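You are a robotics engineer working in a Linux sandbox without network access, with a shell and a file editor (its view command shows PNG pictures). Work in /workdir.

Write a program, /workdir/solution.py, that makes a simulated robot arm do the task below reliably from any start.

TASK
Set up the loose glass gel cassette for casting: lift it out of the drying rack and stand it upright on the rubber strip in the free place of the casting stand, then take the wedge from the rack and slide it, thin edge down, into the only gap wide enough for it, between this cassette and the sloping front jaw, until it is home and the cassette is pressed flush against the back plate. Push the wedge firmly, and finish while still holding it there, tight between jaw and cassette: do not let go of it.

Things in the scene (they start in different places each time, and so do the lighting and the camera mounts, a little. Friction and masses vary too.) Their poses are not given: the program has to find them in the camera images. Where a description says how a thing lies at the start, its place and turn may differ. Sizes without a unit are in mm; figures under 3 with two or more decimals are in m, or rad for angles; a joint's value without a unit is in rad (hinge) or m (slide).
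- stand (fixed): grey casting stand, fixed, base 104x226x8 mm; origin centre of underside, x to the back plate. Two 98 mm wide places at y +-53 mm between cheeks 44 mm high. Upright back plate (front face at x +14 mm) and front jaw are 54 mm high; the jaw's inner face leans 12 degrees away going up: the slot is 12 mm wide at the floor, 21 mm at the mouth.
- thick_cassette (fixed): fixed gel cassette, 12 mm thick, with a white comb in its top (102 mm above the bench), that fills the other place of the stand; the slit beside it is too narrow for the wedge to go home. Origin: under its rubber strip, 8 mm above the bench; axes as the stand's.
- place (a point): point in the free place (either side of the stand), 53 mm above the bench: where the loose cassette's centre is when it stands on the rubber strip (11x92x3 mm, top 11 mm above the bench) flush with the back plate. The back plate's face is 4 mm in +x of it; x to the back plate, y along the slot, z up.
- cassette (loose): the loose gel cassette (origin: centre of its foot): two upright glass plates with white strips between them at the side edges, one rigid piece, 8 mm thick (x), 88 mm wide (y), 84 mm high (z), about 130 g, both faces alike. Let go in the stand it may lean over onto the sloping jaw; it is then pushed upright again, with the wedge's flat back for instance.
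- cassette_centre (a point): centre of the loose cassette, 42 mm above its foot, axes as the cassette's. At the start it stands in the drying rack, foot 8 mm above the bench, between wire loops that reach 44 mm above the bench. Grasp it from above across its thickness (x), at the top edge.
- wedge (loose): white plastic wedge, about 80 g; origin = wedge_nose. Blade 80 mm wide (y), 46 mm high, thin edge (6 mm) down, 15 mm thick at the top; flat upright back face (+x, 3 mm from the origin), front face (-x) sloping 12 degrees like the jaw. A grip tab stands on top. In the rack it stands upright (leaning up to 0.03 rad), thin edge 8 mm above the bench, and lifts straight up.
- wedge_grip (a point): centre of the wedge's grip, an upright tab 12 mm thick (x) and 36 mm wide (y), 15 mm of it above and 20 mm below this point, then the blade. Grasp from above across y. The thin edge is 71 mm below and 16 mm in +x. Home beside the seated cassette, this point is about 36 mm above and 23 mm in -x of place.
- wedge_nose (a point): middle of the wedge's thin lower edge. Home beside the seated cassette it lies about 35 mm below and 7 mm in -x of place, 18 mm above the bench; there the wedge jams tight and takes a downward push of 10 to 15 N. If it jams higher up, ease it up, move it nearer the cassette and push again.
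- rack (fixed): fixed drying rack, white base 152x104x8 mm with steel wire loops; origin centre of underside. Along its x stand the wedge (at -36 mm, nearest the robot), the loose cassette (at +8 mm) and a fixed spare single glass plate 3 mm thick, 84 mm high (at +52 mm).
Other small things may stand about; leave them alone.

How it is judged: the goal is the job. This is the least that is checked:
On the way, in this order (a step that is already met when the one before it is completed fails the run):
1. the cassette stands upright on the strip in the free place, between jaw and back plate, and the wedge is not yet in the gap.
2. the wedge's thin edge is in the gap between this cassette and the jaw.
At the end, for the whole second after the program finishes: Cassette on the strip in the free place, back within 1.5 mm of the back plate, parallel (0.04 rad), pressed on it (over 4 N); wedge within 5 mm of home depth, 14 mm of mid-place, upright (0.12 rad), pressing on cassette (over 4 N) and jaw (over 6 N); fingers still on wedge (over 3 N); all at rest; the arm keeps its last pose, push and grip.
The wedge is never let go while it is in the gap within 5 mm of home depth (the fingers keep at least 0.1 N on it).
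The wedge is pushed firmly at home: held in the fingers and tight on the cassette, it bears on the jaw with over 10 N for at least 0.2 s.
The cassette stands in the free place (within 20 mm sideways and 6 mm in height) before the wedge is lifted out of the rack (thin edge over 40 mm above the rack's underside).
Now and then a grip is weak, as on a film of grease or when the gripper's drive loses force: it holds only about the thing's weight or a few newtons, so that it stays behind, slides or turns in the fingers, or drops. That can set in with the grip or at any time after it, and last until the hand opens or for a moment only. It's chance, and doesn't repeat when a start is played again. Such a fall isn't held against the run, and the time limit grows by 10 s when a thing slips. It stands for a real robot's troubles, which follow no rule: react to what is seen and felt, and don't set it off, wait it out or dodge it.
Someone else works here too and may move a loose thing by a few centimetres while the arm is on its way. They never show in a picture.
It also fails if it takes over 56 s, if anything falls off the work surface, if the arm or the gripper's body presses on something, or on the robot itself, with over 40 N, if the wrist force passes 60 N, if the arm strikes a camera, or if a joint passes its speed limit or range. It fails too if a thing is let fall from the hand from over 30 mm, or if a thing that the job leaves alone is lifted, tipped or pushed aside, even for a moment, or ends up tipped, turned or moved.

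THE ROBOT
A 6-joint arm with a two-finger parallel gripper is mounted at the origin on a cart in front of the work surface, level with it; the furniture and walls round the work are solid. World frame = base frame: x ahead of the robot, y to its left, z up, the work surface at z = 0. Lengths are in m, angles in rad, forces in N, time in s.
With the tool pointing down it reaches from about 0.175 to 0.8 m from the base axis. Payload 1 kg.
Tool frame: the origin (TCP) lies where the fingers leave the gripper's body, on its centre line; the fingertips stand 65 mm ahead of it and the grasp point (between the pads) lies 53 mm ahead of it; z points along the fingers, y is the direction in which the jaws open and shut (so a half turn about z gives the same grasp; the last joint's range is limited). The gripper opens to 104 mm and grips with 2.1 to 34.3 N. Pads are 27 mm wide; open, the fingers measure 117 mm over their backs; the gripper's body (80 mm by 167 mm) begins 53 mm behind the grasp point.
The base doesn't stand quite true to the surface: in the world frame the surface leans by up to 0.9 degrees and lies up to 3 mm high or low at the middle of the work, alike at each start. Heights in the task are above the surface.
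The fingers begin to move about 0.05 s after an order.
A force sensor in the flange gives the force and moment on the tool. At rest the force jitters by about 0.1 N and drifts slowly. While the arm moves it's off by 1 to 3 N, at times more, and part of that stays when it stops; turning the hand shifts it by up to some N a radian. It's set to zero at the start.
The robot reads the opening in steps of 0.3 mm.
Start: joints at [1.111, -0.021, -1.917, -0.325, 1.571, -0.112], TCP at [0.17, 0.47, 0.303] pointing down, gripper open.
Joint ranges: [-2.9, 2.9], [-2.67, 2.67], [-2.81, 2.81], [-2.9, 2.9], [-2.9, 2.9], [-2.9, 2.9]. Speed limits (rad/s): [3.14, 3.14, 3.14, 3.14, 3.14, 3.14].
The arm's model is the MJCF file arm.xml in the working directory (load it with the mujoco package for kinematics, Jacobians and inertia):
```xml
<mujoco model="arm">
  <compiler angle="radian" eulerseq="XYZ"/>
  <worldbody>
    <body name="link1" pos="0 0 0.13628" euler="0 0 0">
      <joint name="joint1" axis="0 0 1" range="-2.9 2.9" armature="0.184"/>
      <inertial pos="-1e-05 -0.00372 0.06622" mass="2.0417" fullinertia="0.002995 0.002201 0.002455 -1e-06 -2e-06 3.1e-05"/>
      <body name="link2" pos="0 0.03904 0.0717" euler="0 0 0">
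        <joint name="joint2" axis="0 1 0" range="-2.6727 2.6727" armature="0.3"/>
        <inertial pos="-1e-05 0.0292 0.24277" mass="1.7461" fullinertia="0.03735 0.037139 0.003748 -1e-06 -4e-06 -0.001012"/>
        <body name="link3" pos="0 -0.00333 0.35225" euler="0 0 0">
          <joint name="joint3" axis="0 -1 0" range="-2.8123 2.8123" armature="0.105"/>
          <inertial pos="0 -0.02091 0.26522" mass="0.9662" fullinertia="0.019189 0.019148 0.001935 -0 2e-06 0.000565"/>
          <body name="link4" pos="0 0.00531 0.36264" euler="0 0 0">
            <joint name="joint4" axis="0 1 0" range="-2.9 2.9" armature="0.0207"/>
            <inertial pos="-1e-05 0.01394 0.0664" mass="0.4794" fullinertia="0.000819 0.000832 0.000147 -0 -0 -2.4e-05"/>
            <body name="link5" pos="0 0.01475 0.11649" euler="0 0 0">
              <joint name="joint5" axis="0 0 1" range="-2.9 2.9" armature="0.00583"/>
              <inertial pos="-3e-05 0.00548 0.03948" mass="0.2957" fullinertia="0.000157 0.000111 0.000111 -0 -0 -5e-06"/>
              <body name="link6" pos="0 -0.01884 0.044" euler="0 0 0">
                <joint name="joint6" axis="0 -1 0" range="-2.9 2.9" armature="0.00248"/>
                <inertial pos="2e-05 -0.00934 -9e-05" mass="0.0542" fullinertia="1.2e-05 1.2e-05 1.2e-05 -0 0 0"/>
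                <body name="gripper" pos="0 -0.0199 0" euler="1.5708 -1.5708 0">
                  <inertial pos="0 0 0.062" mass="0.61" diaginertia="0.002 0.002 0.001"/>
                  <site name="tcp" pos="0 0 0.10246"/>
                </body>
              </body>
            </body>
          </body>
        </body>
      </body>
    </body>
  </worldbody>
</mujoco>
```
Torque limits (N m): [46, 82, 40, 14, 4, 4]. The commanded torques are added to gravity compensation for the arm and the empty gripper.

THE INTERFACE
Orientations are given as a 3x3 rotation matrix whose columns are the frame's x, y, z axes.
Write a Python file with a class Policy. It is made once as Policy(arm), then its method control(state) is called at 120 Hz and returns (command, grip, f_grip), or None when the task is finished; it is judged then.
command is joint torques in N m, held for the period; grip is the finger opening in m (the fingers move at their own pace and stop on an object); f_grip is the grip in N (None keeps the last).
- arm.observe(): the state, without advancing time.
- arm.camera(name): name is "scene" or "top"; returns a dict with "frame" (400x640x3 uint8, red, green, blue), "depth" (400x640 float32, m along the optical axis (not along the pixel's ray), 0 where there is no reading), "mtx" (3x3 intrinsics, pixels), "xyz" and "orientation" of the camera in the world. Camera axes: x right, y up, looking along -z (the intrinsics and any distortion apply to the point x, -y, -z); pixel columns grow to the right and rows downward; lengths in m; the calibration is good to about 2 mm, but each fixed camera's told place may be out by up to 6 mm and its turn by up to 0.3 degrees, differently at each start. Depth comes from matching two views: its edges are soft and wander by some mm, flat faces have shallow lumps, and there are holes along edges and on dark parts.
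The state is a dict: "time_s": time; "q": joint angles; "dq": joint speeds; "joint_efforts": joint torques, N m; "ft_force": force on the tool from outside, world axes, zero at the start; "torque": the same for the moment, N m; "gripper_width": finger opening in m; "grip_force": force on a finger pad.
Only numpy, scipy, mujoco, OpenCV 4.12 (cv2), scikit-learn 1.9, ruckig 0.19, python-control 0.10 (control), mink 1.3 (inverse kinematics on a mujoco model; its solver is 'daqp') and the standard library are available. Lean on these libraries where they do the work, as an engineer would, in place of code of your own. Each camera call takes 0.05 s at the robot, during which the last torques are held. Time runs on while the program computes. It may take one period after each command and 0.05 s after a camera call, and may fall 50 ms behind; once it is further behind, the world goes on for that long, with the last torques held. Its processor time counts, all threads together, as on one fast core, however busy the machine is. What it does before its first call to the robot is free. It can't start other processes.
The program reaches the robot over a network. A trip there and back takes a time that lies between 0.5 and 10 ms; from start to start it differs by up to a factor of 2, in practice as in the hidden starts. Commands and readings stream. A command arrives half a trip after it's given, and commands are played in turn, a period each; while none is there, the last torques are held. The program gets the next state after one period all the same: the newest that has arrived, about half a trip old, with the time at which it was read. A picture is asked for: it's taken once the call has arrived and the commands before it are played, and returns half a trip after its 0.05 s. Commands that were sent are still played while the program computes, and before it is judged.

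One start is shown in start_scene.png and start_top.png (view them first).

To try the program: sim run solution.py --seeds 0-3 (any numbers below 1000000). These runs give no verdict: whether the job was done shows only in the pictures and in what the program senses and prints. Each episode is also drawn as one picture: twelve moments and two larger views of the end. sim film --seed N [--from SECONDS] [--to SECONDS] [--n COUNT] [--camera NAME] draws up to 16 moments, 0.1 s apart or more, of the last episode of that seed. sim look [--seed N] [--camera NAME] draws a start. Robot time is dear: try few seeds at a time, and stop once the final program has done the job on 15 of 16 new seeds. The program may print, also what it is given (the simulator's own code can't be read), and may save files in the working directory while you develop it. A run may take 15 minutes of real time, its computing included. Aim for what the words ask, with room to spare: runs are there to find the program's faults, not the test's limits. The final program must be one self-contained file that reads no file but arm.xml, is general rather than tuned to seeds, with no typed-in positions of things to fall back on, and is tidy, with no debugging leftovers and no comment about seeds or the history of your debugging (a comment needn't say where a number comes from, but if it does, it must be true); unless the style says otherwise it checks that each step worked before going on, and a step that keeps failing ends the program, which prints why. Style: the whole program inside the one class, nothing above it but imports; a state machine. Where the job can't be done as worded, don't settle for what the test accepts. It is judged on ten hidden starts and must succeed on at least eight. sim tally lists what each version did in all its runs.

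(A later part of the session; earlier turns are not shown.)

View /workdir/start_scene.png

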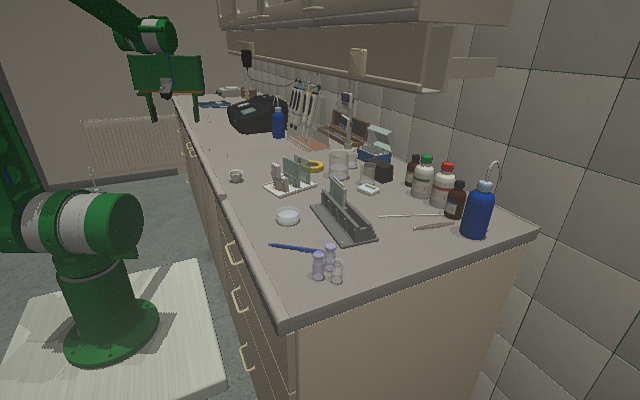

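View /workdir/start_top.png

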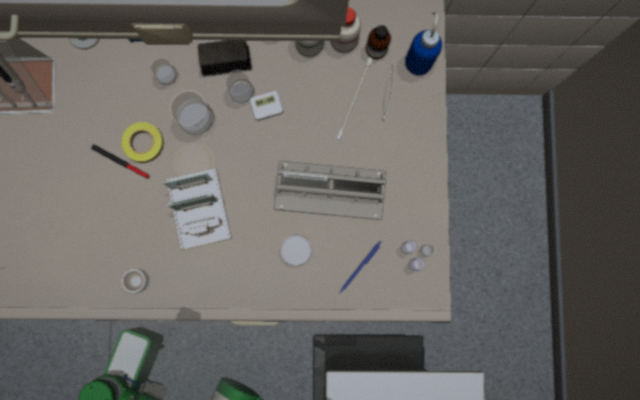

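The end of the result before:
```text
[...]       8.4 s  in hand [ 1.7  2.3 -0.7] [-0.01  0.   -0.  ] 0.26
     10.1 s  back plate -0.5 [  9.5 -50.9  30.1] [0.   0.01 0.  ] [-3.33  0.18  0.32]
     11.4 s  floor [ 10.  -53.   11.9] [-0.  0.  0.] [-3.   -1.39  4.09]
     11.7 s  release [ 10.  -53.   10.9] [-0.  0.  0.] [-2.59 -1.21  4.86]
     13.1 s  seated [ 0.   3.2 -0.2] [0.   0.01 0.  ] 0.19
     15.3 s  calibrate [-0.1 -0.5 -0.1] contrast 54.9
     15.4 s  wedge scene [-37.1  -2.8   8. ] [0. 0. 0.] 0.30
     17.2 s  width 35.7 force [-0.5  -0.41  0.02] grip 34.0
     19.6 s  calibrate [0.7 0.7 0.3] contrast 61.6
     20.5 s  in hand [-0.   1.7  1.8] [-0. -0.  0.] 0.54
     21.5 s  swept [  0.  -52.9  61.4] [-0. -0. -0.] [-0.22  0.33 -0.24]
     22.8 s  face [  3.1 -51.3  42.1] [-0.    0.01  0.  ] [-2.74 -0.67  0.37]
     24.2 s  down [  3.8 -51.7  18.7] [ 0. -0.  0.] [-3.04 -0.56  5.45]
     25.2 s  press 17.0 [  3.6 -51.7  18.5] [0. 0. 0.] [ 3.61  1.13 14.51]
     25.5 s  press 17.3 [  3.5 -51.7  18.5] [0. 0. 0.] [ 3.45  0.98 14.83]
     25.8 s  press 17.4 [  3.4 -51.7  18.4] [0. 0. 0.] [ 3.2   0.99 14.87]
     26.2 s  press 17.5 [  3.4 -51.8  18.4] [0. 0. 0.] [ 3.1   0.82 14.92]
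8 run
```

```bash
cd /workdir; cp solution.py v1.py; python - <<'E'
s=open('solution.py').read()
def sub(a,b,new):
    global s
    i=s.index(a);j=s.index(b,i) if b else len(s);s=s[:i]+new+s[j:]
def rep(a,b):
    global s
    assert s.count(a)==1,a
    s=s.replace(a,b)

sub('    DT = 1 / 120','    def __init__','''    DT = 1 / 120
    KP = np.array([400., 700., 450., 70., 22., 12.])
    KD = np.array([13., 26., 14., 2., 0.5, 0.1])
    DRY_FRICTION = np.array([0.6, 1.75, 1.1, 0.27, 0.06, 0.06])
    VISCOUS_FRICTION = np.array([1.0, 1.0, 0.9, 0.9, 0.38, 0.5])
    TORQUE_LIMIT = np.array([46., 82., 40., 14., 4., 4.])
    PLAY = 0.0045               # backlash of joint 1, rad
    GRIP_FORCE = 34.
    WEDGE_PUSH = 15.
    TRIES = 5

    GRASP_POINT = 53.           # ahead of the TCP; "hand" poses are those of this point
    HAND_PLATE = -156.          # white plate on top of the gripper, along the fingers
    SLOPE = np.tan(np.radians(12))
    SEAT_X, SEAT_Z = 10., 11.   # seated cassette's foot, in the stand's frame
    HOME_X, HOME_Z = 3., 18.    # wedge's thin edge at home, in the stand's frame
    CARRY_HEIGHT = 124.         # of a carried part's lower edge
    ENTRY_HEIGHT = 74.          # where it waits above the slot

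    BLUR = {"top": 1.55, "scene": 0.65}     # of the depth pictures, pixels
    CELL = 3.                   # the height map's grid, which covers the arm's reach
    MAP_ORIGIN = np.array([150., -750.])
    MAP_SHAPE = (230, 500)
    SEEN = 0.45                 # least agreement with the depth for a part to count as seen

''')
rep('''        self.target = self.hand.copy()
        self.target_speed''','''        self.lookout = self.hand.copy()     # the start pose hides nothing from the cameras
        self.target = self.hand.copy()
        self.target_speed''')
rep('''        if not next(self.machine, False) is None:
            return None''','''        try:
            next(self.machine)
        except StopIteration:
            return None''')
sub('    def survey','    # ------------------------------------------------------------------ motion','''    def survey(self):
        """Find the stand, the rack and the two loose parts."""
        yield from self.brake()
        top, scene = self.photograph("top", 4), self.photograph("scene", 4)
        heights = self.height_map(top)
        rack_score, rack = self.match(heights, self.templates["rack"])
        stand_score, stand, side = max((*self.match(heights, self.templates[s]), s) for s in (1, -1))
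        if min(rack_score, stand_score) < 0.7:
            return self.retry("cannot see both the rack and the stand", self.survey)
        self.place_y = 53. * side
        middle = (np.array(rack[:2]) + stand[:2]) / 2
        benches = {view.name: self.bench(view, middle) for view in (top, scene)}
        self.rack = self.make_site(top, scene, benches, rack, self.rack_solids, self.rack_marks)
        self.stand = self.make_site(top, scene, benches, stand, self.stand_solids(side), self.stand_marks(side))
        for part in self.parts:
            part.site, part.pose = self.rack, part.racked
        for part in self.parts:
            part.pose, agreement = self.fit([top], part, part.pose, y=12)
            self.note(f"{part.name} top {self.show(part.pose)} {agreement:.2f}")
        for site in (self.rack, self.stand):
            self.register(scene, site)
        self.clutter = cv2.dilate(self.unexplained(top).astype(np.uint8), np.ones((7, 7))) > 0
        return self.approach

    def approach(self):
        """Hover over the part, then check that it is still where it was."""
        part = self.part
        self.opening = part.width + 34
        yield from self.travel(self.hand_over(part, 44))
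        yield from self.brake()
        self.calibrate(part.site)
        seen, agreement = self.fit([self.photograph("scene", 3)], part, part.pose, x=6, y=30)
        shift = (np.linalg.inv(part.pose) @ seen)[:3, 3]
        self.note(f"{part.name} scene {shift} {agreement:.2f}")
        if agreement < self.SEEN or np.linalg.norm(shift) > 7:
            return self.retry(f"the {part.name} is not where it was", self.search)
        part.pose = part.pose @ self.pose(y=shift[1] / 2)
        yield from self.move(self.hand_over(part, 40))
        self.tare()
        if not (yield from self.move(self.hand_over(part, 0), speed=90, limit=8)):
            return self.retry(f"the fingers hit something at the {part.name}", self.search)
        return self.grasp

    def grasp(self):
        """Close on the part and check the width and strength of the grip."""
        part = self.part
        yield from self.wait(0.1)
        yield from self.jaws(part.width - 6, 0.4)
        self.opening = 0.
        yield from self.wait(0.25)
        # The pads centre and square the part; along them it stays where it stood.
        shift = (np.linalg.inv(self.hand) @ self.hand_over(part, 0))[:3, 3]
        part.in_hand = self.pose(x=shift[0], z=shift[2]) @ np.linalg.inv(part.grasp)
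        self.held = part
        if not self.holding():
            yield from self.let_go()
            return self.retry(f"missed the {part.name}", self.search)
        if not self.firm():
            yield from self.let_go()
            return self.retry(f"weak grip on the {part.name}", self.grasp)
        return self.carry

    def carry(self):
        """Lift the part out and bring it over the free place."""
        part = self.part
        start, foot = self.target.copy(), part.pose[2, 3]

        def weak_at_lift_off():
            return not self.firm() and self.where(part.site)[2, 3] < foot + 14

        x = 3.5 if part is self.cassette else self.clear_of_cassette()
        self.tare()
        arrived = yield from self.move(
            self.raised(self.CARRY_HEIGHT - foot), self.hand_for(x, self.CARRY_HEIGHT),
            self.hand_for(x, self.ENTRY_HEIGHT), speed=400, limit=25,
            until=lambda: weak_at_lift_off() or not self.holding())
        if not self.holding():
            return self.lost
        if arrived:
            return self.inspect
        if np.linalg.norm(self.target[:3, 3] - start[:3, 3]) < 45:
            yield from self.move(start, speed=80, limit=12)
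            yield from self.let_go()
            return self.retry(f"the {part.name} did not come out cleanly", self.approach)
        yield from self.move(self.raised(25))
        yield from self.move(self.hand_for(x, self.CARRY_HEIGHT), limit=25)
        return self.retry(f"the {part.name} hit something on the way", self.inspect)

    def inspect(self):
        """Look whether the part has slid or turned in the fingers, and allow for it."""
        part = self.part
        yield from self.brake()
        self.calibrate(self.stand)
        part.site, expected = self.stand, self.where(self.stand)
        seen, agreement = self.fit([self.photograph("scene", 3)], part, expected, **part.slips)
        if not self.holding():
            return self.lost
        shift = np.linalg.norm(self.apply(seen, part.corners) - self.apply(expected, part.corners), axis=1)
        self.note(f"in hand {self.show(np.linalg.inv(expected) @ seen)} {agreement:.2f} {shift.max():.1f}")
        if agreement < self.SEEN:
            return self.retry(f"cannot see the {part.name} in the hand", self.inspect)
        if shift.max() > 7:
            self.say(f"the {part.name} has slipped by {shift.max():.0f} mm")
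            part.in_hand = part.in_hand @ np.linalg.inv(expected) @ seen
        else:
            offset = self.apply(np.linalg.inv(expected) @ seen, part.corners).mean(0) - part.corners.mean(0)
            part.in_hand = part.in_hand @ self.pose(*offset * part.trust)
        return self.enter_cassette if part is self.cassette else self.enter_wedge

    def enter_cassette(self):
        """Lower the cassette through the slot's mouth and past the cheeks."""
        yield from self.move(self.hand_for(3.5, 62), speed=80, limit=15)
        self.tare()
        entered = yield from self.move(self.hand_for(6, 32), speed=45, limit=5)
        if not self.holding():
            return self.lost
        if entered:
            return self.seat_cassette
        height = self.where(self.stand)[2, 3]
        self.note(f"blocked {self.show(self.where(self.stand))}")
        yield from self.move(self.hand_for(3.5, self.ENTRY_HEIGHT), speed=80)
        axis, obstacle = ("x", "the slot's rim") if height > 50 else ("y", "a cheek")
        why = f"the cassette landed on {obstacle}"
        count = self.failures.get(why, 0) + 1
        self.cassette.in_hand = self.cassette.in_hand @ self.pose(**{axis: 4. * count * (-1) ** count})
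        return self.retry(why, self.inspect if height > 58 or count > 2 else self.enter_cassette)

    def seat_cassette(self):
        """Feel for the back plate, slide down it to the strip and let go."""
        yield from self.move(self.hand_for(self.SEAT_X + 7, 32), speed=20, limit=3)
        yield from self.wait(0.15)
        back = self.where(self.stand)[0, 3] - self.SEAT_X
        if self.firm() and abs(back) < 4:
            self.stand.pose = self.stand.pose @ self.pose(x=back)
        yield from self.move(self.hand_for(self.SEAT_X, 30), speed=30)
        self.tare()
        yield from self.move(self.hand_for(self.SEAT_X + 0.5, self.SEAT_Z - 8), speed=30, limit=5)
        yield from self.wait(0.1)
        if not self.holding():
            return self.lost
        floor = self.where(self.stand)[2, 3] - self.SEAT_Z
        self.note(f"back {back:.1f} floor {floor:.1f}")
        if floor > 6:
            yield from self.move(self.hand_for(3.5, self.ENTRY_HEIGHT), speed=60)
            return self.retry("the cassette stopped above the strip", self.inspect)
        if self.firm() and abs(floor) < 3:
            self.stand.pose = self.stand.pose @ self.pose(z=floor)
            floor = 0.
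        yield from self.move(self.hand_for(self.SEAT_X, self.SEAT_Z + floor - 0.5), speed=30)
        yield from self.wait(0.1)
        yield from self.let_go()
        yield from self.move(self.raised(55))
        return self.check_cassette

    def check_cassette(self):
        """Look whether the cassette stands on the strip; leaning on the jaw will do."""
        yield from self.brake()
        part = self.cassette
        part.pose, agreement = self.fit([self.photograph("scene", 3)], part,
                                        self.pose(self.SEAT_X, self.place_y, self.SEAT_Z), x=6, y=0, z=6, pitch=0.3)
        self.note(f"seated {self.show(part.pose)} {agreement:.2f}")
        if agreement < self.SEEN or not self.seated():
            return self.retry("the cassette is not on the strip", self.search)
        self.part = self.wedge
        return self.approach

    def enter_wedge(self):
        """Sweep the cassette upright with the wedge's back, then lower the wedge into the gap."""
        self.tare()
        yield from self.move(self.hand_for(self.clear_of_cassette(), 61), speed=80, limit=10)
        self.tare()
        yield from self.move(self.hand_for(self.HOME_X - 1.5, 61), speed=40, limit=4)
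        self.cassette.pose = self.pose(self.SEAT_X, self.place_y, self.SEAT_Z)
        x = self.where(self.stand)[0, 3]
        self.note(f"swept {self.show(self.where(self.stand))} {self.felt()}")
        yield from self.move(self.hand_for(min(x, self.HOME_X - 1.5), 60), speed=40)
        self.tare()
        entered = yield from self.move(self.hand_for(min(x, self.HOME_X - 1.5), 42), speed=35, limit=6)
        if not self.holding():
            return self.lost
        if entered:
            return self.seat_wedge
        self.note(f"blocked {self.show(self.where(self.stand))}")
        yield from self.move(self.hand_for(x - 3, self.ENTRY_HEIGHT), speed=60)
        self.wedge.in_hand = self.wedge.in_hand @ self.pose(x=-2.5)
        return self.retry("the wedge missed the gap", self.inspect)

    def seat_wedge(self):
        """Feel for the cassette's face and slide down it until the wedge bites."""
        yield from self.move(self.hand_for(self.HOME_X + 7, 42), speed=20, limit=3)
        yield from self.wait(0.15)
        face = np.clip(self.where(self.stand)[0, 3], self.HOME_X - 4, self.HOME_X + 4)
        yield from self.move(self.hand_for(face, 40), speed=30)
        self.tare()
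        yield from self.move(self.hand_for(face + 0.5, self.HOME_Z - 6), speed=30, limit=6)
        self.note(f"face {face:.1f} down {self.show(self.where(self.stand))}")
        return self.press_wedge if self.holding() else self.lost

    def press_wedge(self):
        """Push down, yielding every other way, until the push is steady; finish if that is home."""
        up = self.stand.pose[:3, 2]
        self.push, steady, heights = -5 * up, 0, []
        for _ in range(round(5 / self.DT)):
            error = self.felt() - self.WEDGE_PUSH * up
            self.push = np.clip(self.push + 4 * error * self.DT, [-5, -5, -self.WEDGE_PUSH - 8], [5, 5, -1])
            self.target = self.between(self.target, self.hand, self.DT / 0.3)
            yield
            heights.append(self.where(self.stand)[2, 3])
            steady = steady + 1 if abs(error @ up) < 1.5 else 0
            pressed = steady >= 90 and np.ptp(heights[-60:]) < 0.3
            if pressed or not self.holding():
                break
        self.note(f"press {self.push} {self.felt()} {self.show(self.where(self.stand))}")
        height = heights[-1]
        if pressed and abs(height - self.HOME_Z) > 3:
            # The wedge may have slid in the fingers, so ask the camera.
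            seen, agreement = self.fit([self.photograph("scene", 4)], self.wedge,
                                       self.pose(self.HOME_X, self.place_y, self.HOME_Z), y=0, z=18)
            self.note(f"seen {self.show(seen)} {agreement:.2f}")
            if agreement > self.SEEN:
                self.wedge.in_hand = self.wedge.in_hand @ self.pose(z=seen[2, 3] - height)
                height = seen[2, 3]
        if pressed and self.holding() and abs(height - self.HOME_Z) < 4:
            self.say(f"done: wedge {height - self.HOME_Z:+.1f} mm from home, pushed with {self.felt() @ up:.1f} N")
            return None
        return self.retry("the wedge is not tight at home", self.ease_wedge)

    def ease_wedge(self):
        """Draw a jammed wedge up a little for another try."""
        self.push = np.zeros(3)
        if not self.holding():
            return self.lost
        x, _, z = self.where(self.stand)[:3, 3]
        yield from self.move(self.hand_for(x, max(42, z + 8)), speed=40, limit=35)
        yield from self.wait(0.1)
        self.tare()
        return self.seat_wedge

    def lost(self):
        self.held = None
        yield
        return self.retry(f"the {self.part.name} slipped out of the fingers", self.search)

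    def search(self):
        """Get the arm out of the view and find the part wherever it stands now."""
        part = self.part
        yield from self.travel(self.lookout)
        yield from self.brake()
        views = [self.photograph("top", 4), self.photograph("scene", 3)]
        found = [(*self.fit(views, part, guess, x=6, y=6, z=0, roll=0, pitch=0.3, yaw=0), part.site)
                 for part.site, guess in self.guesses(views[0], part)]
        self.note(f"found {[(self.show(f[0]), round(f[1], 2)) for f in found]}")
        pose, agreement, site = max(found, key=lambda result: result[1], default=(None, 0, None))
        if agreement < self.SEEN or pose[2, 2] < 0.8:
            self.say(f"giving up: the {part.name} is not standing anywhere, and a lying one cannot be grasped")
            return None
        part.site, part.pose = site, pose
        if part is self.cassette and self.seated():
            self.part = self.wedge
        return self.approach

    def note(self, text):
        self.say("   . " + text)

    def show(self, pose):
        return f"{np.round(pose[:3, 3], 1)} {np.round(Rotation.from_matrix(pose[:3, :3]).as_rotvec(), 3)}"

    # ------------------------------------------------------------------ where things are

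    def holding(self):
        return abs(self.width - self.held.width) < 4

    def firm(self):
        return self.reading["grip_force"] > 0.6 * self.GRIP_FORCE

    def seated(self):
        """Whether the cassette's foot is down in the free place."""
        pose = self.cassette.pose
        error = abs(pose[:3, 3] - [self.SEAT_X - 2, self.place_y, self.SEAT_Z])
        return self.cassette.site is self.stand and (error < [8, 9, 5]).all() and abs(pose[2, 1]) < 0.1

    def clear_of_cassette(self):
        """The stand's x at which the wedge passes in front of the cassette, however it leans."""
        return min(self.apply(self.cassette.pose, self.cassette.corners)[:, 0].min(), self.SEAT_X - 4) - 11

    def where(self, site):
        """Pose of the held part in a site's frame."""
        return np.linalg.inv(site.pose) @ self.hand @ self.held.in_hand

    def hand_for(self, x, z):
        """Hand pose that holds the part upright in the free place's middle plane."""
        return self.stand.pose @ self.pose(x, self.place_y, z) @ np.linalg.inv(self.held.in_hand)

    def hand_over(self, part, height):
        """Hand pose that height back from the grasp of a standing part."""
        return part.site.pose @ part.pose @ self.pose(z=height) @ part.grasp

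    def raised(self, height):
        return self.pose(*height * self.stand.pose[:3, 2]) @ self.target

''')
rep("        self.force = np.zeros(3)        # smoothed wrist force and moment\n        self.moment = np.zeros(3)\n","        self.force = np.zeros(3)            # smoothed wrist force\n")
rep("        self.push = np.zeros(3)         #","        self.push = np.zeros(3)             #")
rep('''        self.moment += 0.2 * (state["torque"] - self.moment)\n''','')
rep("self.force_zero, self.moment_zero = self.force.copy(), self.moment.copy()","self.force_zero = self.force.copy()")
rep('''    def holding(self):
        return abs(self.width - self.held.width) < 4

    def wait''','    def wait')
sub('    def move(','    # ------------------------------------------------------------------ geometry','''    def let_go(self):
        self.held = None
        self.opening = self.width
        yield from self.jaws(self.part.width + 34, 0.45)
        yield from self.wait(0.05)

    def timing(self, start, goal, speed):
        """Jerk-limited progress from 0 to 1 along a straight leg."""
        turn = Rotation.from_matrix(start[:3, :3].T @ goal[:3, :3]).magnitude()
        length = max(np.linalg.norm(goal[:3, 3] - start[:3, 3]), turn * speed / 1.4, 0.1)
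        plan, progress = ruckig.InputParameter(1), ruckig.Trajectory(1)
        plan.target_position, plan.max_velocity = [1.], [speed / length]
        plan.max_acceleration, plan.max_jerk = [min(6 * speed, 1200) / length], [min(60 * speed, 8000) / length]
        ruckig.Ruckig(1).calculate(plan, progress)
        return progress

    def move(self, *goals, speed=150., limit=np.inf, until=lambda: False):
        """Straight legs with rounded corners. False if stopped by the force limit or by until."""
        start, legs, end = self.target.copy(), [], 0.
        for before, goal in zip((start, *goals), goals):
            progress = self.timing(before, goal, speed)
            begin = end - min(0.33, end / 2, progress.duration)
            legs.append((begin, progress, goal))
            end = begin + progress.duration
        time, pace = 0., 1.
        while time < end:
            if pace < 1 or until():
                pace -= self.DT / 0.15
            if pace <= 0 or np.linalg.norm(self.felt()) > limit:
                return False
            time += pace * self.DT
            self.target = start
            for begin, progress, goal in legs:
                share = progress.at_time(np.clip(time - begin, 0, progress.duration))[0][0]
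                self.target = self.between(self.target, goal, share)
            yield
        return True

    def travel(self, goal):
        """Move the empty hand to a goal, keeping the fingers above everything on the way."""
        if np.linalg.norm(goal[:2, 3] - self.target[:2, 3]) < 10:
            yield from self.move(goal)
            return
        safe = self.CARRY_HEIGHT + 12
        legs = [self.raised(safe - self.target[2, 3])] if self.target[2, 3] < safe - 8 else []
        if goal[2, 3] < safe:
            legs.append(self.pose(z=safe - goal[2, 3]) @ goal)
        yield from self.move(*legs, goal, speed=400)

''')
sub('        self.cassette = SimpleNamespace(','        self.rack_solids =','''        # slips: how far it can move between the pads; trust: weight of the camera's in-hand offset
        self.cassette = SimpleNamespace(
            name="cassette", solids=np.array([block(-4, 4, -44, 44, 0, 84)]),
            corners=self.corners(-4, 4, -44, 44, 0, 84), width=8., weight=1.3,
            racked=self.pose(8, 0, 8), grasp=self.pose(z=66, roll=np.pi, yaw=np.pi / 2),
            slips=dict(y=24, z=24, roll=0.4), trust=np.array([0, 0.4, 0]))
        self.wedge = SimpleNamespace(
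            name="wedge", solids=np.array([block(-3, 3, -40, 40, 0, 46, -self.SLOPE),
                                           block(-22, 3, -18, 18, 44, 51), block(-22, -10, -18, 18, 51, 86)]),
            corners=self.corners(-22, 3, -40, 40, 0, 86), width=36., weight=0.8,
            racked=self.pose(-36, 0, 8), grasp=self.pose(-16, 0, 62, roll=np.pi),
            slips=dict(x=12, z=24, pitch=0.4), trust=np.array([0.4, 0, 0.4]))
        self.parts = (self.cassette, self.wedge)
''')
rep('''[self.placed(p.solids, p.racked)
                                                         for p in (self.cassette, self.wedge)])''','[self.placed(p.solids, p.racked) for p in self.parts])')
rep('''    CELL = 3.
    MAP_ORIGIN = np.array([150., -750.])
    MAP_SHAPE = (230, 500)

    def photo''','    def photo')
rep("make_site(self, top, benches, scene, rough","make_site(self, top, scene, benches, rough")
rep('found, contrast = self.align(top, eyes','found, _ = self.align(top, eyes')
sub('        self.say(f"site','        return SimpleName','')
rep("solids=solids,\n","solids=solids,\n                               calibrated=False,\n")
rep("    def search(self, cost,","    def best_pose(self, cost,")
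s=s.replace("self.search(cost","self.best_pose(cost")
rep('"maxfev": 120','"maxfev": 50 * len(steps)')
sub('    def calibrate',None,'''    def calibrate(self, site):
        """Tie a site to the robot, once, by finding the hand's white plate in the top picture."""
        if site.calibrated:
            return
        top = self.photograph("top", 2)
        eye = site.eyes["top"]
        hand = np.linalg.inv(site.pose) @ self.hand
        points = self.apply(np.linalg.inv(hand), self.cloud(top, eye, 2)) - [0, 0, self.HAND_PLATE]
        on_plate = (abs(points) < [14, 70, 22]).all(axis=1) & (abs(points[:, 1]) > 45)
        if on_plate.sum() < 20:
            return
        seen = hand @ self.pose(z=np.median(points[on_plate, 2]))
        seen, contrast = self.align(top, eye, self.hand_marks, seen, x=14, y=14)
        self.note(f"calibrate {np.round(hand[:3, 3] - seen[:3, 3], 1)} contrast {contrast:.1f}")
        if contrast > 10:
            shift = self.pose(*site.pose[:3, :3] @ (hand - seen)[:3, 3])
            for other in (self.rack, self.stand):
                if not other.calibrated:
                    other.pose = shift @ other.pose
            site.calibrated = True

    def surroundings(self, site, without=None):
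        """Solids of the fixtures, the standing parts and the fingers, in a site's frame."""
        def frame(other):
            return site.eyes["top"] @ np.linalg.inv(other.eyes["top"])

        half = self.width / 2
        fingers = np.array([self.block(-13, 13, y, y + 8, -53, 12) for y in (half, -half - 8)])
        return np.concatenate(
            [self.placed(fingers, np.linalg.inv(site.pose) @ self.hand)] +
            [self.placed(other.solids, frame(other)) for other in (self.rack, self.stand)] +
            [self.placed(part.solids, frame(part.site) @ part.pose) for part in self.parts if part is not without])

    def window(self, view, eye, corners):
        """Pixels around some corners, their rays, and the depth of the bench along them."""
        pixels = self.project(view, eye, corners)
        low = np.clip(pixels.min(axis=1).astype(int) - 3, 0, np.array(view.depth.shape) - 8)
        high = np.clip(pixels.max(axis=1).astype(int) + 5, low + 8, view.depth.shape)
        rows, columns = np.mgrid[low[0]:high[0], low[1]:high[1]]
        rays = self.rays(view, eye, rows, columns).astype(np.float32)
        return (rows, columns), rays, np.float32(eye[2, 3]) / np.maximum(-rays[2], 0.2)

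    def depth_cost(self, view, eye, corners, fixed, solids):
        """Function of the solids' pose: the change in depth misfit they make, seen and at best."""
        pixels, rays, bench = self.window(view, eye, corners)
        origin = eye[:3, 3]
        far = np.float32(((origin - corners) @ eye[:3, 2]).max() + 30)
        behind = self.cast(fixed, origin, rays, bench)
        seen = np.minimum(view.depth[pixels], far)

        def sensed(depth):
            return np.minimum(cv2.GaussianBlur(depth.reshape(seen.shape), (0, 0), self.BLUR[view.name]), far)

        def misfit(error):
            return np.log1p((error[seen > 0] / 8) ** 2).sum()

        empty = sensed(behind)
        misfit_without = misfit(empty - seen)

        def cost(pose):
            depth = sensed(self.cast(self.placed(solids, pose), origin, rays, behind))
            return np.array([misfit(depth - seen) - misfit_without, -misfit(depth - empty)])

        return cost

    def register(self, scene, site):
        """Shift the scene camera's pose so that it agrees with the top camera on a site."""
        x, y = -site.solids[0, [1, 3], 3]
        solids = np.concatenate([site.solids] + [self.placed(p.solids, p.pose) for p in self.parts if p.site is site])
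        cost = self.depth_cost(scene, site.eyes["scene"], self.corners(-x, x, -y, y, 0, 95), solids[:0], solids)
        shift, _ = self.best_pose(lambda pose: cost(pose)[0], np.eye(4), dict(x=12, y=12, z=0), np.full(3, 6.), 0.05)
        self.note(f"register {self.show(shift)}")
        site.eyes["scene"] = np.linalg.inv(shift) @ site.eyes["scene"]

    def fit(self, views, part, guess, **ranges):
        """The part's pose near a guess, and its agreement with the depth (1 full, 0 not there)."""
        reach = 8 + np.array([ranges.get(axis, 0) for axis in "xyz"])
        reach = reach + 50 * np.array([ranges.get("pitch", 0), ranges.get("roll", 0), 0])
        corners = np.concatenate([self.apply(guess, part.corners + np.sign(part.corners - part.corners.mean(0)) * reach)])
        fixed = self.surroundings(part.site, part)
        costs = [self.depth_cost(view, part.site.eyes[view.name], corners, fixed, part.solids) for view in views]
        pivot = self.pose(*-part.corners.mean(0))
        steps = np.array([6. if axis in "xyz" else 0.1 for axis in ranges])
        pose, _ = self.best_pose(lambda pose: sum(cost(pose @ pivot)[0] for cost in costs),
                                 guess @ np.linalg.inv(pivot), ranges, steps, 0.05)
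        seen, possible = sum(cost(pose @ pivot) for cost in costs)
        return pose @ pivot, seen / min(possible, -1)

    def unexplained(self, top, without=None):
        """Mask of the top picture: what stands near the fixtures, well above all that is known."""
        eye = self.rack.eyes["top"]
        box = self.corners(-150, 150, -190, 190, 0, 0)
        to_rack = eye @ np.linalg.inv(self.stand.eyes["top"])
        pixels, rays, bench = self.window(top, eye, np.concatenate([box, self.apply(to_rack, box)]))
        known = self.cast(self.surroundings(self.rack, without), eye[:3, 3], rays, bench)
        known = cv2.erode(known.reshape(pixels[0].shape), np.ones((3, 3)))
        mask = np.zeros(top.depth.shape, bool)
        mask[pixels] = (top.depth[pixels] > 0) & (top.depth[pixels] < cv2.GaussianBlur(known, (0, 0), 1.5) - 22)
        return mask

    def guesses(self, top, part):
        """Sites and rough upright poses that might explain the largest new thing in the top picture."""
        labels, count = ndimage.label(self.unexplained(top, part) & ~self.clutter)
        if count == 0:
            return []
        rows, columns = np.nonzero(labels == 1 + np.argmax(np.bincount(labels.ravel())[1:]))
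        points = (self.rays(top, np.eye(4), rows, columns) * top.depth[rows, columns]).T
        site = min((self.rack, self.stand), key=lambda s: np.linalg.norm(self.apply(s.eyes["top"], points.mean(0))))
        points = self.apply(site.eyes["top"], points)
        height = np.percentile(points[:, 2], 95)
        ridge = points[points[:, 2] > height - 15, :2].mean(axis=0)
        across = np.linalg.svd(points[:, :2] - points[:, :2].mean(0), full_matrices=False)[2][-1]
        yaw = np.arctan(across[1] / across[0])
        turns = [yaw] if part is self.cassette else [yaw, yaw + np.pi]
        return [(site, self.pose(*ridge, max(height - 80, 0), yaw=turn) @ self.pose(x=-part.grasp[0, 3]))
                for turn in turns]
''')
rep("corners = np.concatenate([self.apply(guess, part.corners + np.sign(part.corners - part.corners.mean(0)) * reach)])","corners = self.apply(guess, part.corners + np.sign(part.corners - part.corners.mean(0)) * reach)")
open('solution.py','w').write(s)
E
cat > off2.py <<'E'
import pickle,numpy as np,time,glob
from types import SimpleNamespace as NS
from solution import Policy
np.set_printoptions(precision=2,suppress=True,linewidth=200)
class Arm:
    def observe(s): return dict(time_s=0,q=np.array([1.113,-0.019,-1.920,-0.320,1.571,-0.112]),dq=np.zeros(6),ft_force=np.zeros(3),torque=np.zeros(3),gripper_width=.104,grip_force=0)
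def V(v): return NS(**dict(v,grey=v['grey'].astype('f4')))
for f in sorted(glob.glob('runs/*.pkl')):
    r=pickle.load(open(f,'rb'));vs=r['views'];p=Policy(Arm());p.note=lambda t:0
    p.photograph=lambda n,c:V(vs[n=='scene']);t=time.process_time()
    for _ in p.survey():pass
    print(f,'cpu %.2f'%(time.process_time()-t),p.place_y)
    for part in p.parts:
        t=time.process_time();old=part.pose;views=[V(vs[0]),V(vs[1])]
        fo=[p.fit(views,part,g,x=6,y=6,z=0,roll=0,pitch=.3,yaw=0) for part.site,g in p.guesses(views[0],part)]
        print('  search',part.name,[(p.show(np.linalg.inv(old)@a),round(float(b),2)) for a,b in fo],'%.2f'%(time.process_time()-t))
    for v in vs[2:]:
        if v['name']!='scene':continue
        sn=v['snap'];p.hand=v['hand'];p.width=v['width'];p.rack.pose=sn['rack'].pose;p.stand.pose=sn['stand'].pose
        part=p.cassette if sn['part'].name=='cassette' else p.wedge;t=time.process_time()
        if sn['held']:
            part.site=p.stand;part.in_hand=sn['held'].in_hand;p.held=part;g=p.where(p.stand);k='hand';a,b=p.fit([V(v)],part,g,**part.slips)
        elif part.site is p.stand: g=part.pose=p.pose(10,p.place_y,11);k='seat';a,b=p.fit([V(v)],part,g,x=6,y=0,z=6,pitch=.3)
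        else: g=part.pose;k='hover';a,b=p.fit([V(v)],part,g,x=6,y=30)
        print('  ',k,part.name,p.show(np.linalg.inv(g)@a),'agree %.2f shift %.1f cpu %.2f'%(b,np.linalg.norm(p.apply(a,part.corners)-p.apply(g,part.corners),axis=1).max(),time.process_time()-t))
E
OMP_NUM_THREADS=1 OPENBLAS_NUM_THREADS=1 python off2.py
```

```text
runs/326.4_204.5.pkl cpu 0.37 -53.0
  search cassette [('[-1.   0.3 -1.5] [-0.01  0.01 -0.02]', 0.91)] 0.06
  search wedge [('[-0.3  1.1  0.6] [0.02 0.   0.  ]', 0.92), ('[9.1 4.2 1.7] [-0.8  -0.09  3.  ]', 0.73)] 0.19
   hover cassette [-0.  0.  0.] [0. 0. 0.] agree 0.93 shift 0.0 cpu 0.01
   hand cassette [-0.   1.   2.1] [0.02 0.   0.  ] agree 0.87 shift 3.0 cpu 0.13
   seat cassette [-0.1  2.8 -0.1] [0.   0.01 0.  ] agree 0.94 shift 3.0 cpu 0.02
   hover wedge [-1.1  1.1  0. ] [0. 0. 0.] agree 0.83 shift 1.5 cpu 0.02
   hand wedge [-0.5  0.   1.7] [ 0.    0.01 -0.  ] agree 0.86 shift 1.9 cpu 0.17
runs/327.6_215.7.pkl cpu 0.34 53.0
  search cassette [('[ 0.1  2.1 -1.4] [ 0.02  0.01 -0.  ]', 0.9)] 0.06
  search wedge [('[0.8 1.4 0.3] [ 0.05 -0.03 -0.01]', 0.91), ('[ 9.5  4.9 -2.5] [-0.81 -0.13  3.02]', 0.71)] 0.21
   hover cassette [-0.1  1.2  0. ] [0. 0. 0.] agree 0.93 shift 1.2 cpu 0.01
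   hover cassette [1.  1.7 0. ] [0. 0. 0.] agree 0.91 shift 2.0 cpu 0.01
   hand cassette [0.  2.5 0.3] [-0.01 -0.   -0.  ] agree 0.93 shift 3.1 cpu 0.10
   seat cassette [ 0.3  4.1 -0.3] [ 0. -0.  0.] agree 0.94 shift 4.1 cpu 0.02
   hover wedge [-0.2  0.6  0. ] [0. 0. 0.] agree 0.91 shift 0.6 cpu 0.01
   hand wedge [-1.2 -0.   1.6] [-0.  0.  0.] agree 0.93 shift 2.1 cpu 0.12
runs/328.8_209.4.pkl cpu 0.32 53.0
  search cassette [('[-1.3 -0.3 -1.6] [0.01 0.01 0.01]', 0.92)] 0.06
  search wedge [('[-0.7 -1.1  0.2] [-0.03 -0.02 -0.  ]', 0.91), ('[7.8 0.2 1.2] [ 0.84 -0.03 -2.99]', 0.71)] 0.22
   hover cassette [ 0.3 -0.2  0. ] [0. 0. 0.] agree 0.93 shift 0.4 cpu 0.01
   hand cassette [ 0.   2.2 -0.9] [ 0.04  0.   -0.  ] agree 0.94 shift 3.4 cpu 0.09
   seat cassette [-1.7 -1.9 -0.9] [0.   0.02 0.  ] agree 0.95 shift 2.7 cpu 0.02
   hover wedge [-0.7  2.2  0. ] [0. 0. 0.] agree 0.94 shift 2.3 cpu 0.01
   hand wedge [-0.8 -0.  -0.8] [ 0.  0. -0.] agree 0.92 shift 1.2 cpu 0.12
runs/336.6_190.6.pkl cpu 0.35 -53.0
  search cassette [('[-1.1  0.7 -1.7] [0.   0.03 0.02]', 0.92)] 0.06
  search wedge [('[-0.6  2.3  0.6] [0.05 0.01 0.01]', 0.92), ('[ 9.9  2.7 -1.9] [ 0.81  0.07 -3.03]', 0.79)] 0.18
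   hover cassette [0.2 0.9 0. ] [0. 0. 0.] agree 0.94 shift 1.0 cpu 0.01
   hand cassette [0.  0.1 1.7] [ 0.01  0.   -0.  ] agree 0.96 shift 2.0 cpu 0.15
   seat cassette [-0.6  0.3 -0.6] [0.   0.01 0.  ] agree 0.94 shift 0.9 cpu 0.02
   hover wedge [-1.4  1.5  0. ] [0. 0. 0.] agree 0.87 shift 2.1 cpu 0.01
   hand wedge [0.1 0.  1.4] [ 0.   -0.03  0.  ] agree 0.94 shift 3.0 cpu 0.17
runs/338.5_203.5.pkl cpu 0.37 -53.0
  search cassette [('[ 0.1  0.1 -0.5] [-0.02  0.01  0.01]', 0.88)] 0.06
  search wedge [('[ 2.1  0.5 -1.3] [-0.01 -0.04  0.05]', 0.9), ('[10.3  2.4 -3.7] [ 0.82  0.06 -2.96]', 0.77)] 0.20
   hover cassette [0.6 0.7 0. ] [0. 0. 0.] agree 0.94 shift 0.9 cpu 0.01
   hand cassette [-0.  -0.5  1.1] [-0.  0. -0.] agree 0.95 shift 1.3 cpu 0.17
   seat cassette [ 1.2  0.4 -0.3] [ 0. -0.  0.] agree 0.95 shift 1.3 cpu 0.02
   hover wedge [-0.7  1.3  0. ] [0. 0. 0.] agree 0.91 shift 1.5 cpu 0.01
   hand wedge [ 1.5 -0.  -0.9] [-0.   -0.01  0.  ] agree 0.94 shift 1.9 cpu 0.20
runs/352.0_210.7.pkl cpu 0.35 53.0
  search cassette [('[-1.9  1.7 -2.8] [ 0.02  0.02 -0.04]', 0.82)] 0.06
  search wedge [('[0.4 0.7 0.5] [ 0.01 -0.02  0.01]', 0.89), ('[ 9.4  2.2 -7.2] [ 0.8   0.02 -3.01]', 0.77)] 0.21
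   hover cassette [0.1 0.5 0. ] [0. 0. 0.] agree 0.91 shift 0.5 cpu 0.01
   hand cassette [-0.  -1.8  1.4] [-0.03 -0.    0.  ] agree 0.96 shift 3.1 cpu 0.11
   seat cassette [-2.1  0.4 -0.6] [0.   0.04 0.  ] agree 0.93 shift 2.3 cpu 0.02
   hover wedge [-1.9  1.1  0. ] [0. 0. 0.] agree 0.84 shift 2.2 cpu 0.01
   hand wedge [1.2 0.  0.6] [ 0.   -0.06 -0.  ] agree 0.92 shift 3.9 cpu 0.14
runs/352.3_221.5.pkl cpu 0.35 53.0
  search cassette [('[ 0.1  0.9 -0.1] [0.01 0.   0.  ]', 0.91)] 0.07
  search wedge [('[0.8 0.7 0.3] [ 0.01 -0.03  0.01]', 0.93), ('[ 9.7 -4.6 -9. ] [ 0.8  -0.2  -2.97]', 0.72)] 0.22
   hover cassette [0.5 1.1 0. ] [0. 0. 0.] agree 0.95 shift 1.2 cpu 0.01
   hand cassette [ 0.   8.  -0.8] [ 0.07 -0.    0.  ] agree 0.90 shift 9.1 cpu 0.09
   seat cassette [-1.6  1.8 -1.4] [0.   0.04 0.  ] agree 0.93 shift 2.9 cpu 0.02
   hover wedge [-1.   1.4  0. ] [0. 0. 0.] agree 0.93 shift 1.7 cpu 0.02
   hand wedge [-1.   0.   0.6] [-0.    0.01  0.  ] agree 0.90 shift 1.3 cpu 0.12
runs/353.3_219.6.pkl cpu 0.35 53.0
  search cassette [('[-2.4  1.6  0. ] [0.02 0.02 0.  ]', 0.91)] 0.07
  search wedge [('[1.2 0.7 0.3] [ 0.02 -0.05 -0.04]', 0.89), ('[8.  4.2 0.5] [ 0.81  0.1  -2.99]', 0.65)] 0.25
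   hover cassette [1.  0.6 0. ] [0. 0. 0.] agree 0.92 shift 1.2 cpu 0.01
   hand cassette [ 0.  -2.1  0.6] [-0.01  0.    0.  ] agree 0.87 shift 2.3 cpu 0.11
   seat cassette [-0.   1.7 -0.3] [0.   0.01 0.  ] agree 0.96 shift 1.8 cpu 0.02
   hover wedge [0.5 0.6 0. ] [0. 0. 0.] agree 0.91 shift 0.8 cpu 0.02
   hand wedge [ 0.8  0.  -0.1] [ 0.   -0.03 -0.  ] agree 0.86 shift 2.0 cpu 0.14
runs/353.7_203.0.pkl cpu 0.36 53.0
  search cassette [('[-0.7 -0.7 -0.9] [0.01 0.01 0.03]', 0.91)] 0.06
  search wedge [('[-0.4 -1.  -0.3] [-0.01  0.01  0.01]', 0.95), ('[ 8.  -4.4 -4.5] [ 0.74 -0.2  -2.94]', 0.73)] 0.20
   hover cassette [ 0.5 -1.7  0. ] [0. 0. 0.] agree 0.94 shift 1.8 cpu 0.01
   hand cassette [ 0.  -3.4  1. ] [ 0.01 -0.    0.  ] agree 0.96 shift 4.1 cpu 0.13
   seat cassette [-1.3 -2.6 -0.3] [0.   0.03 0.  ] agree 0.94 shift 3.1 cpu 0.02
   hover wedge [-0.2 -0.9  0. ] [0. 0. 0.] agree 0.87 shift 1.0 cpu 0.01
   hand wedge [-0.9  0.   0.4] [ 0.   -0.02  0.  ] agree 0.91 shift 2.3 cpu 0.15
runs/354.2_208.9.pkl cpu 0.37 -53.0
  search cassette [('[-0.9  1.5 -0.6] [-0.01  0.02 -0.  ]', 0.9)] 0.06
  search wedge [('[1.5 0.6 0.5] [ 0.02 -0.04  0.04]', 0.92), ('[10.7  0.9 -3.2] [ 0.86  0.02 -2.98]', 0.76)] 0.21
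   hover cassette [0.9 2.4 0. ] [0. 0. 0.] agree 0.93 shift 2.6 cpu 0.01
   hand cassette [ 0.  -2.3 -0.1] [-0.03 -0.    0.  ] agree 0.96 shift 2.7 cpu 0.14
   seat cassette [-5.8 -1.5  0.1] [0.   0.11 0.  ] agree 0.93 shift 6.0 cpu 0.02
   hover wedge [ 0.3 -0.4  0. ] [0. 0. 0.] agree 0.92 shift 0.5 cpu 0.02
   hand wedge [ 1.2  0.  -1.1] [-0.   -0.04  0.  ] agree 0.96 shift 3.0 cpu 0.17
```

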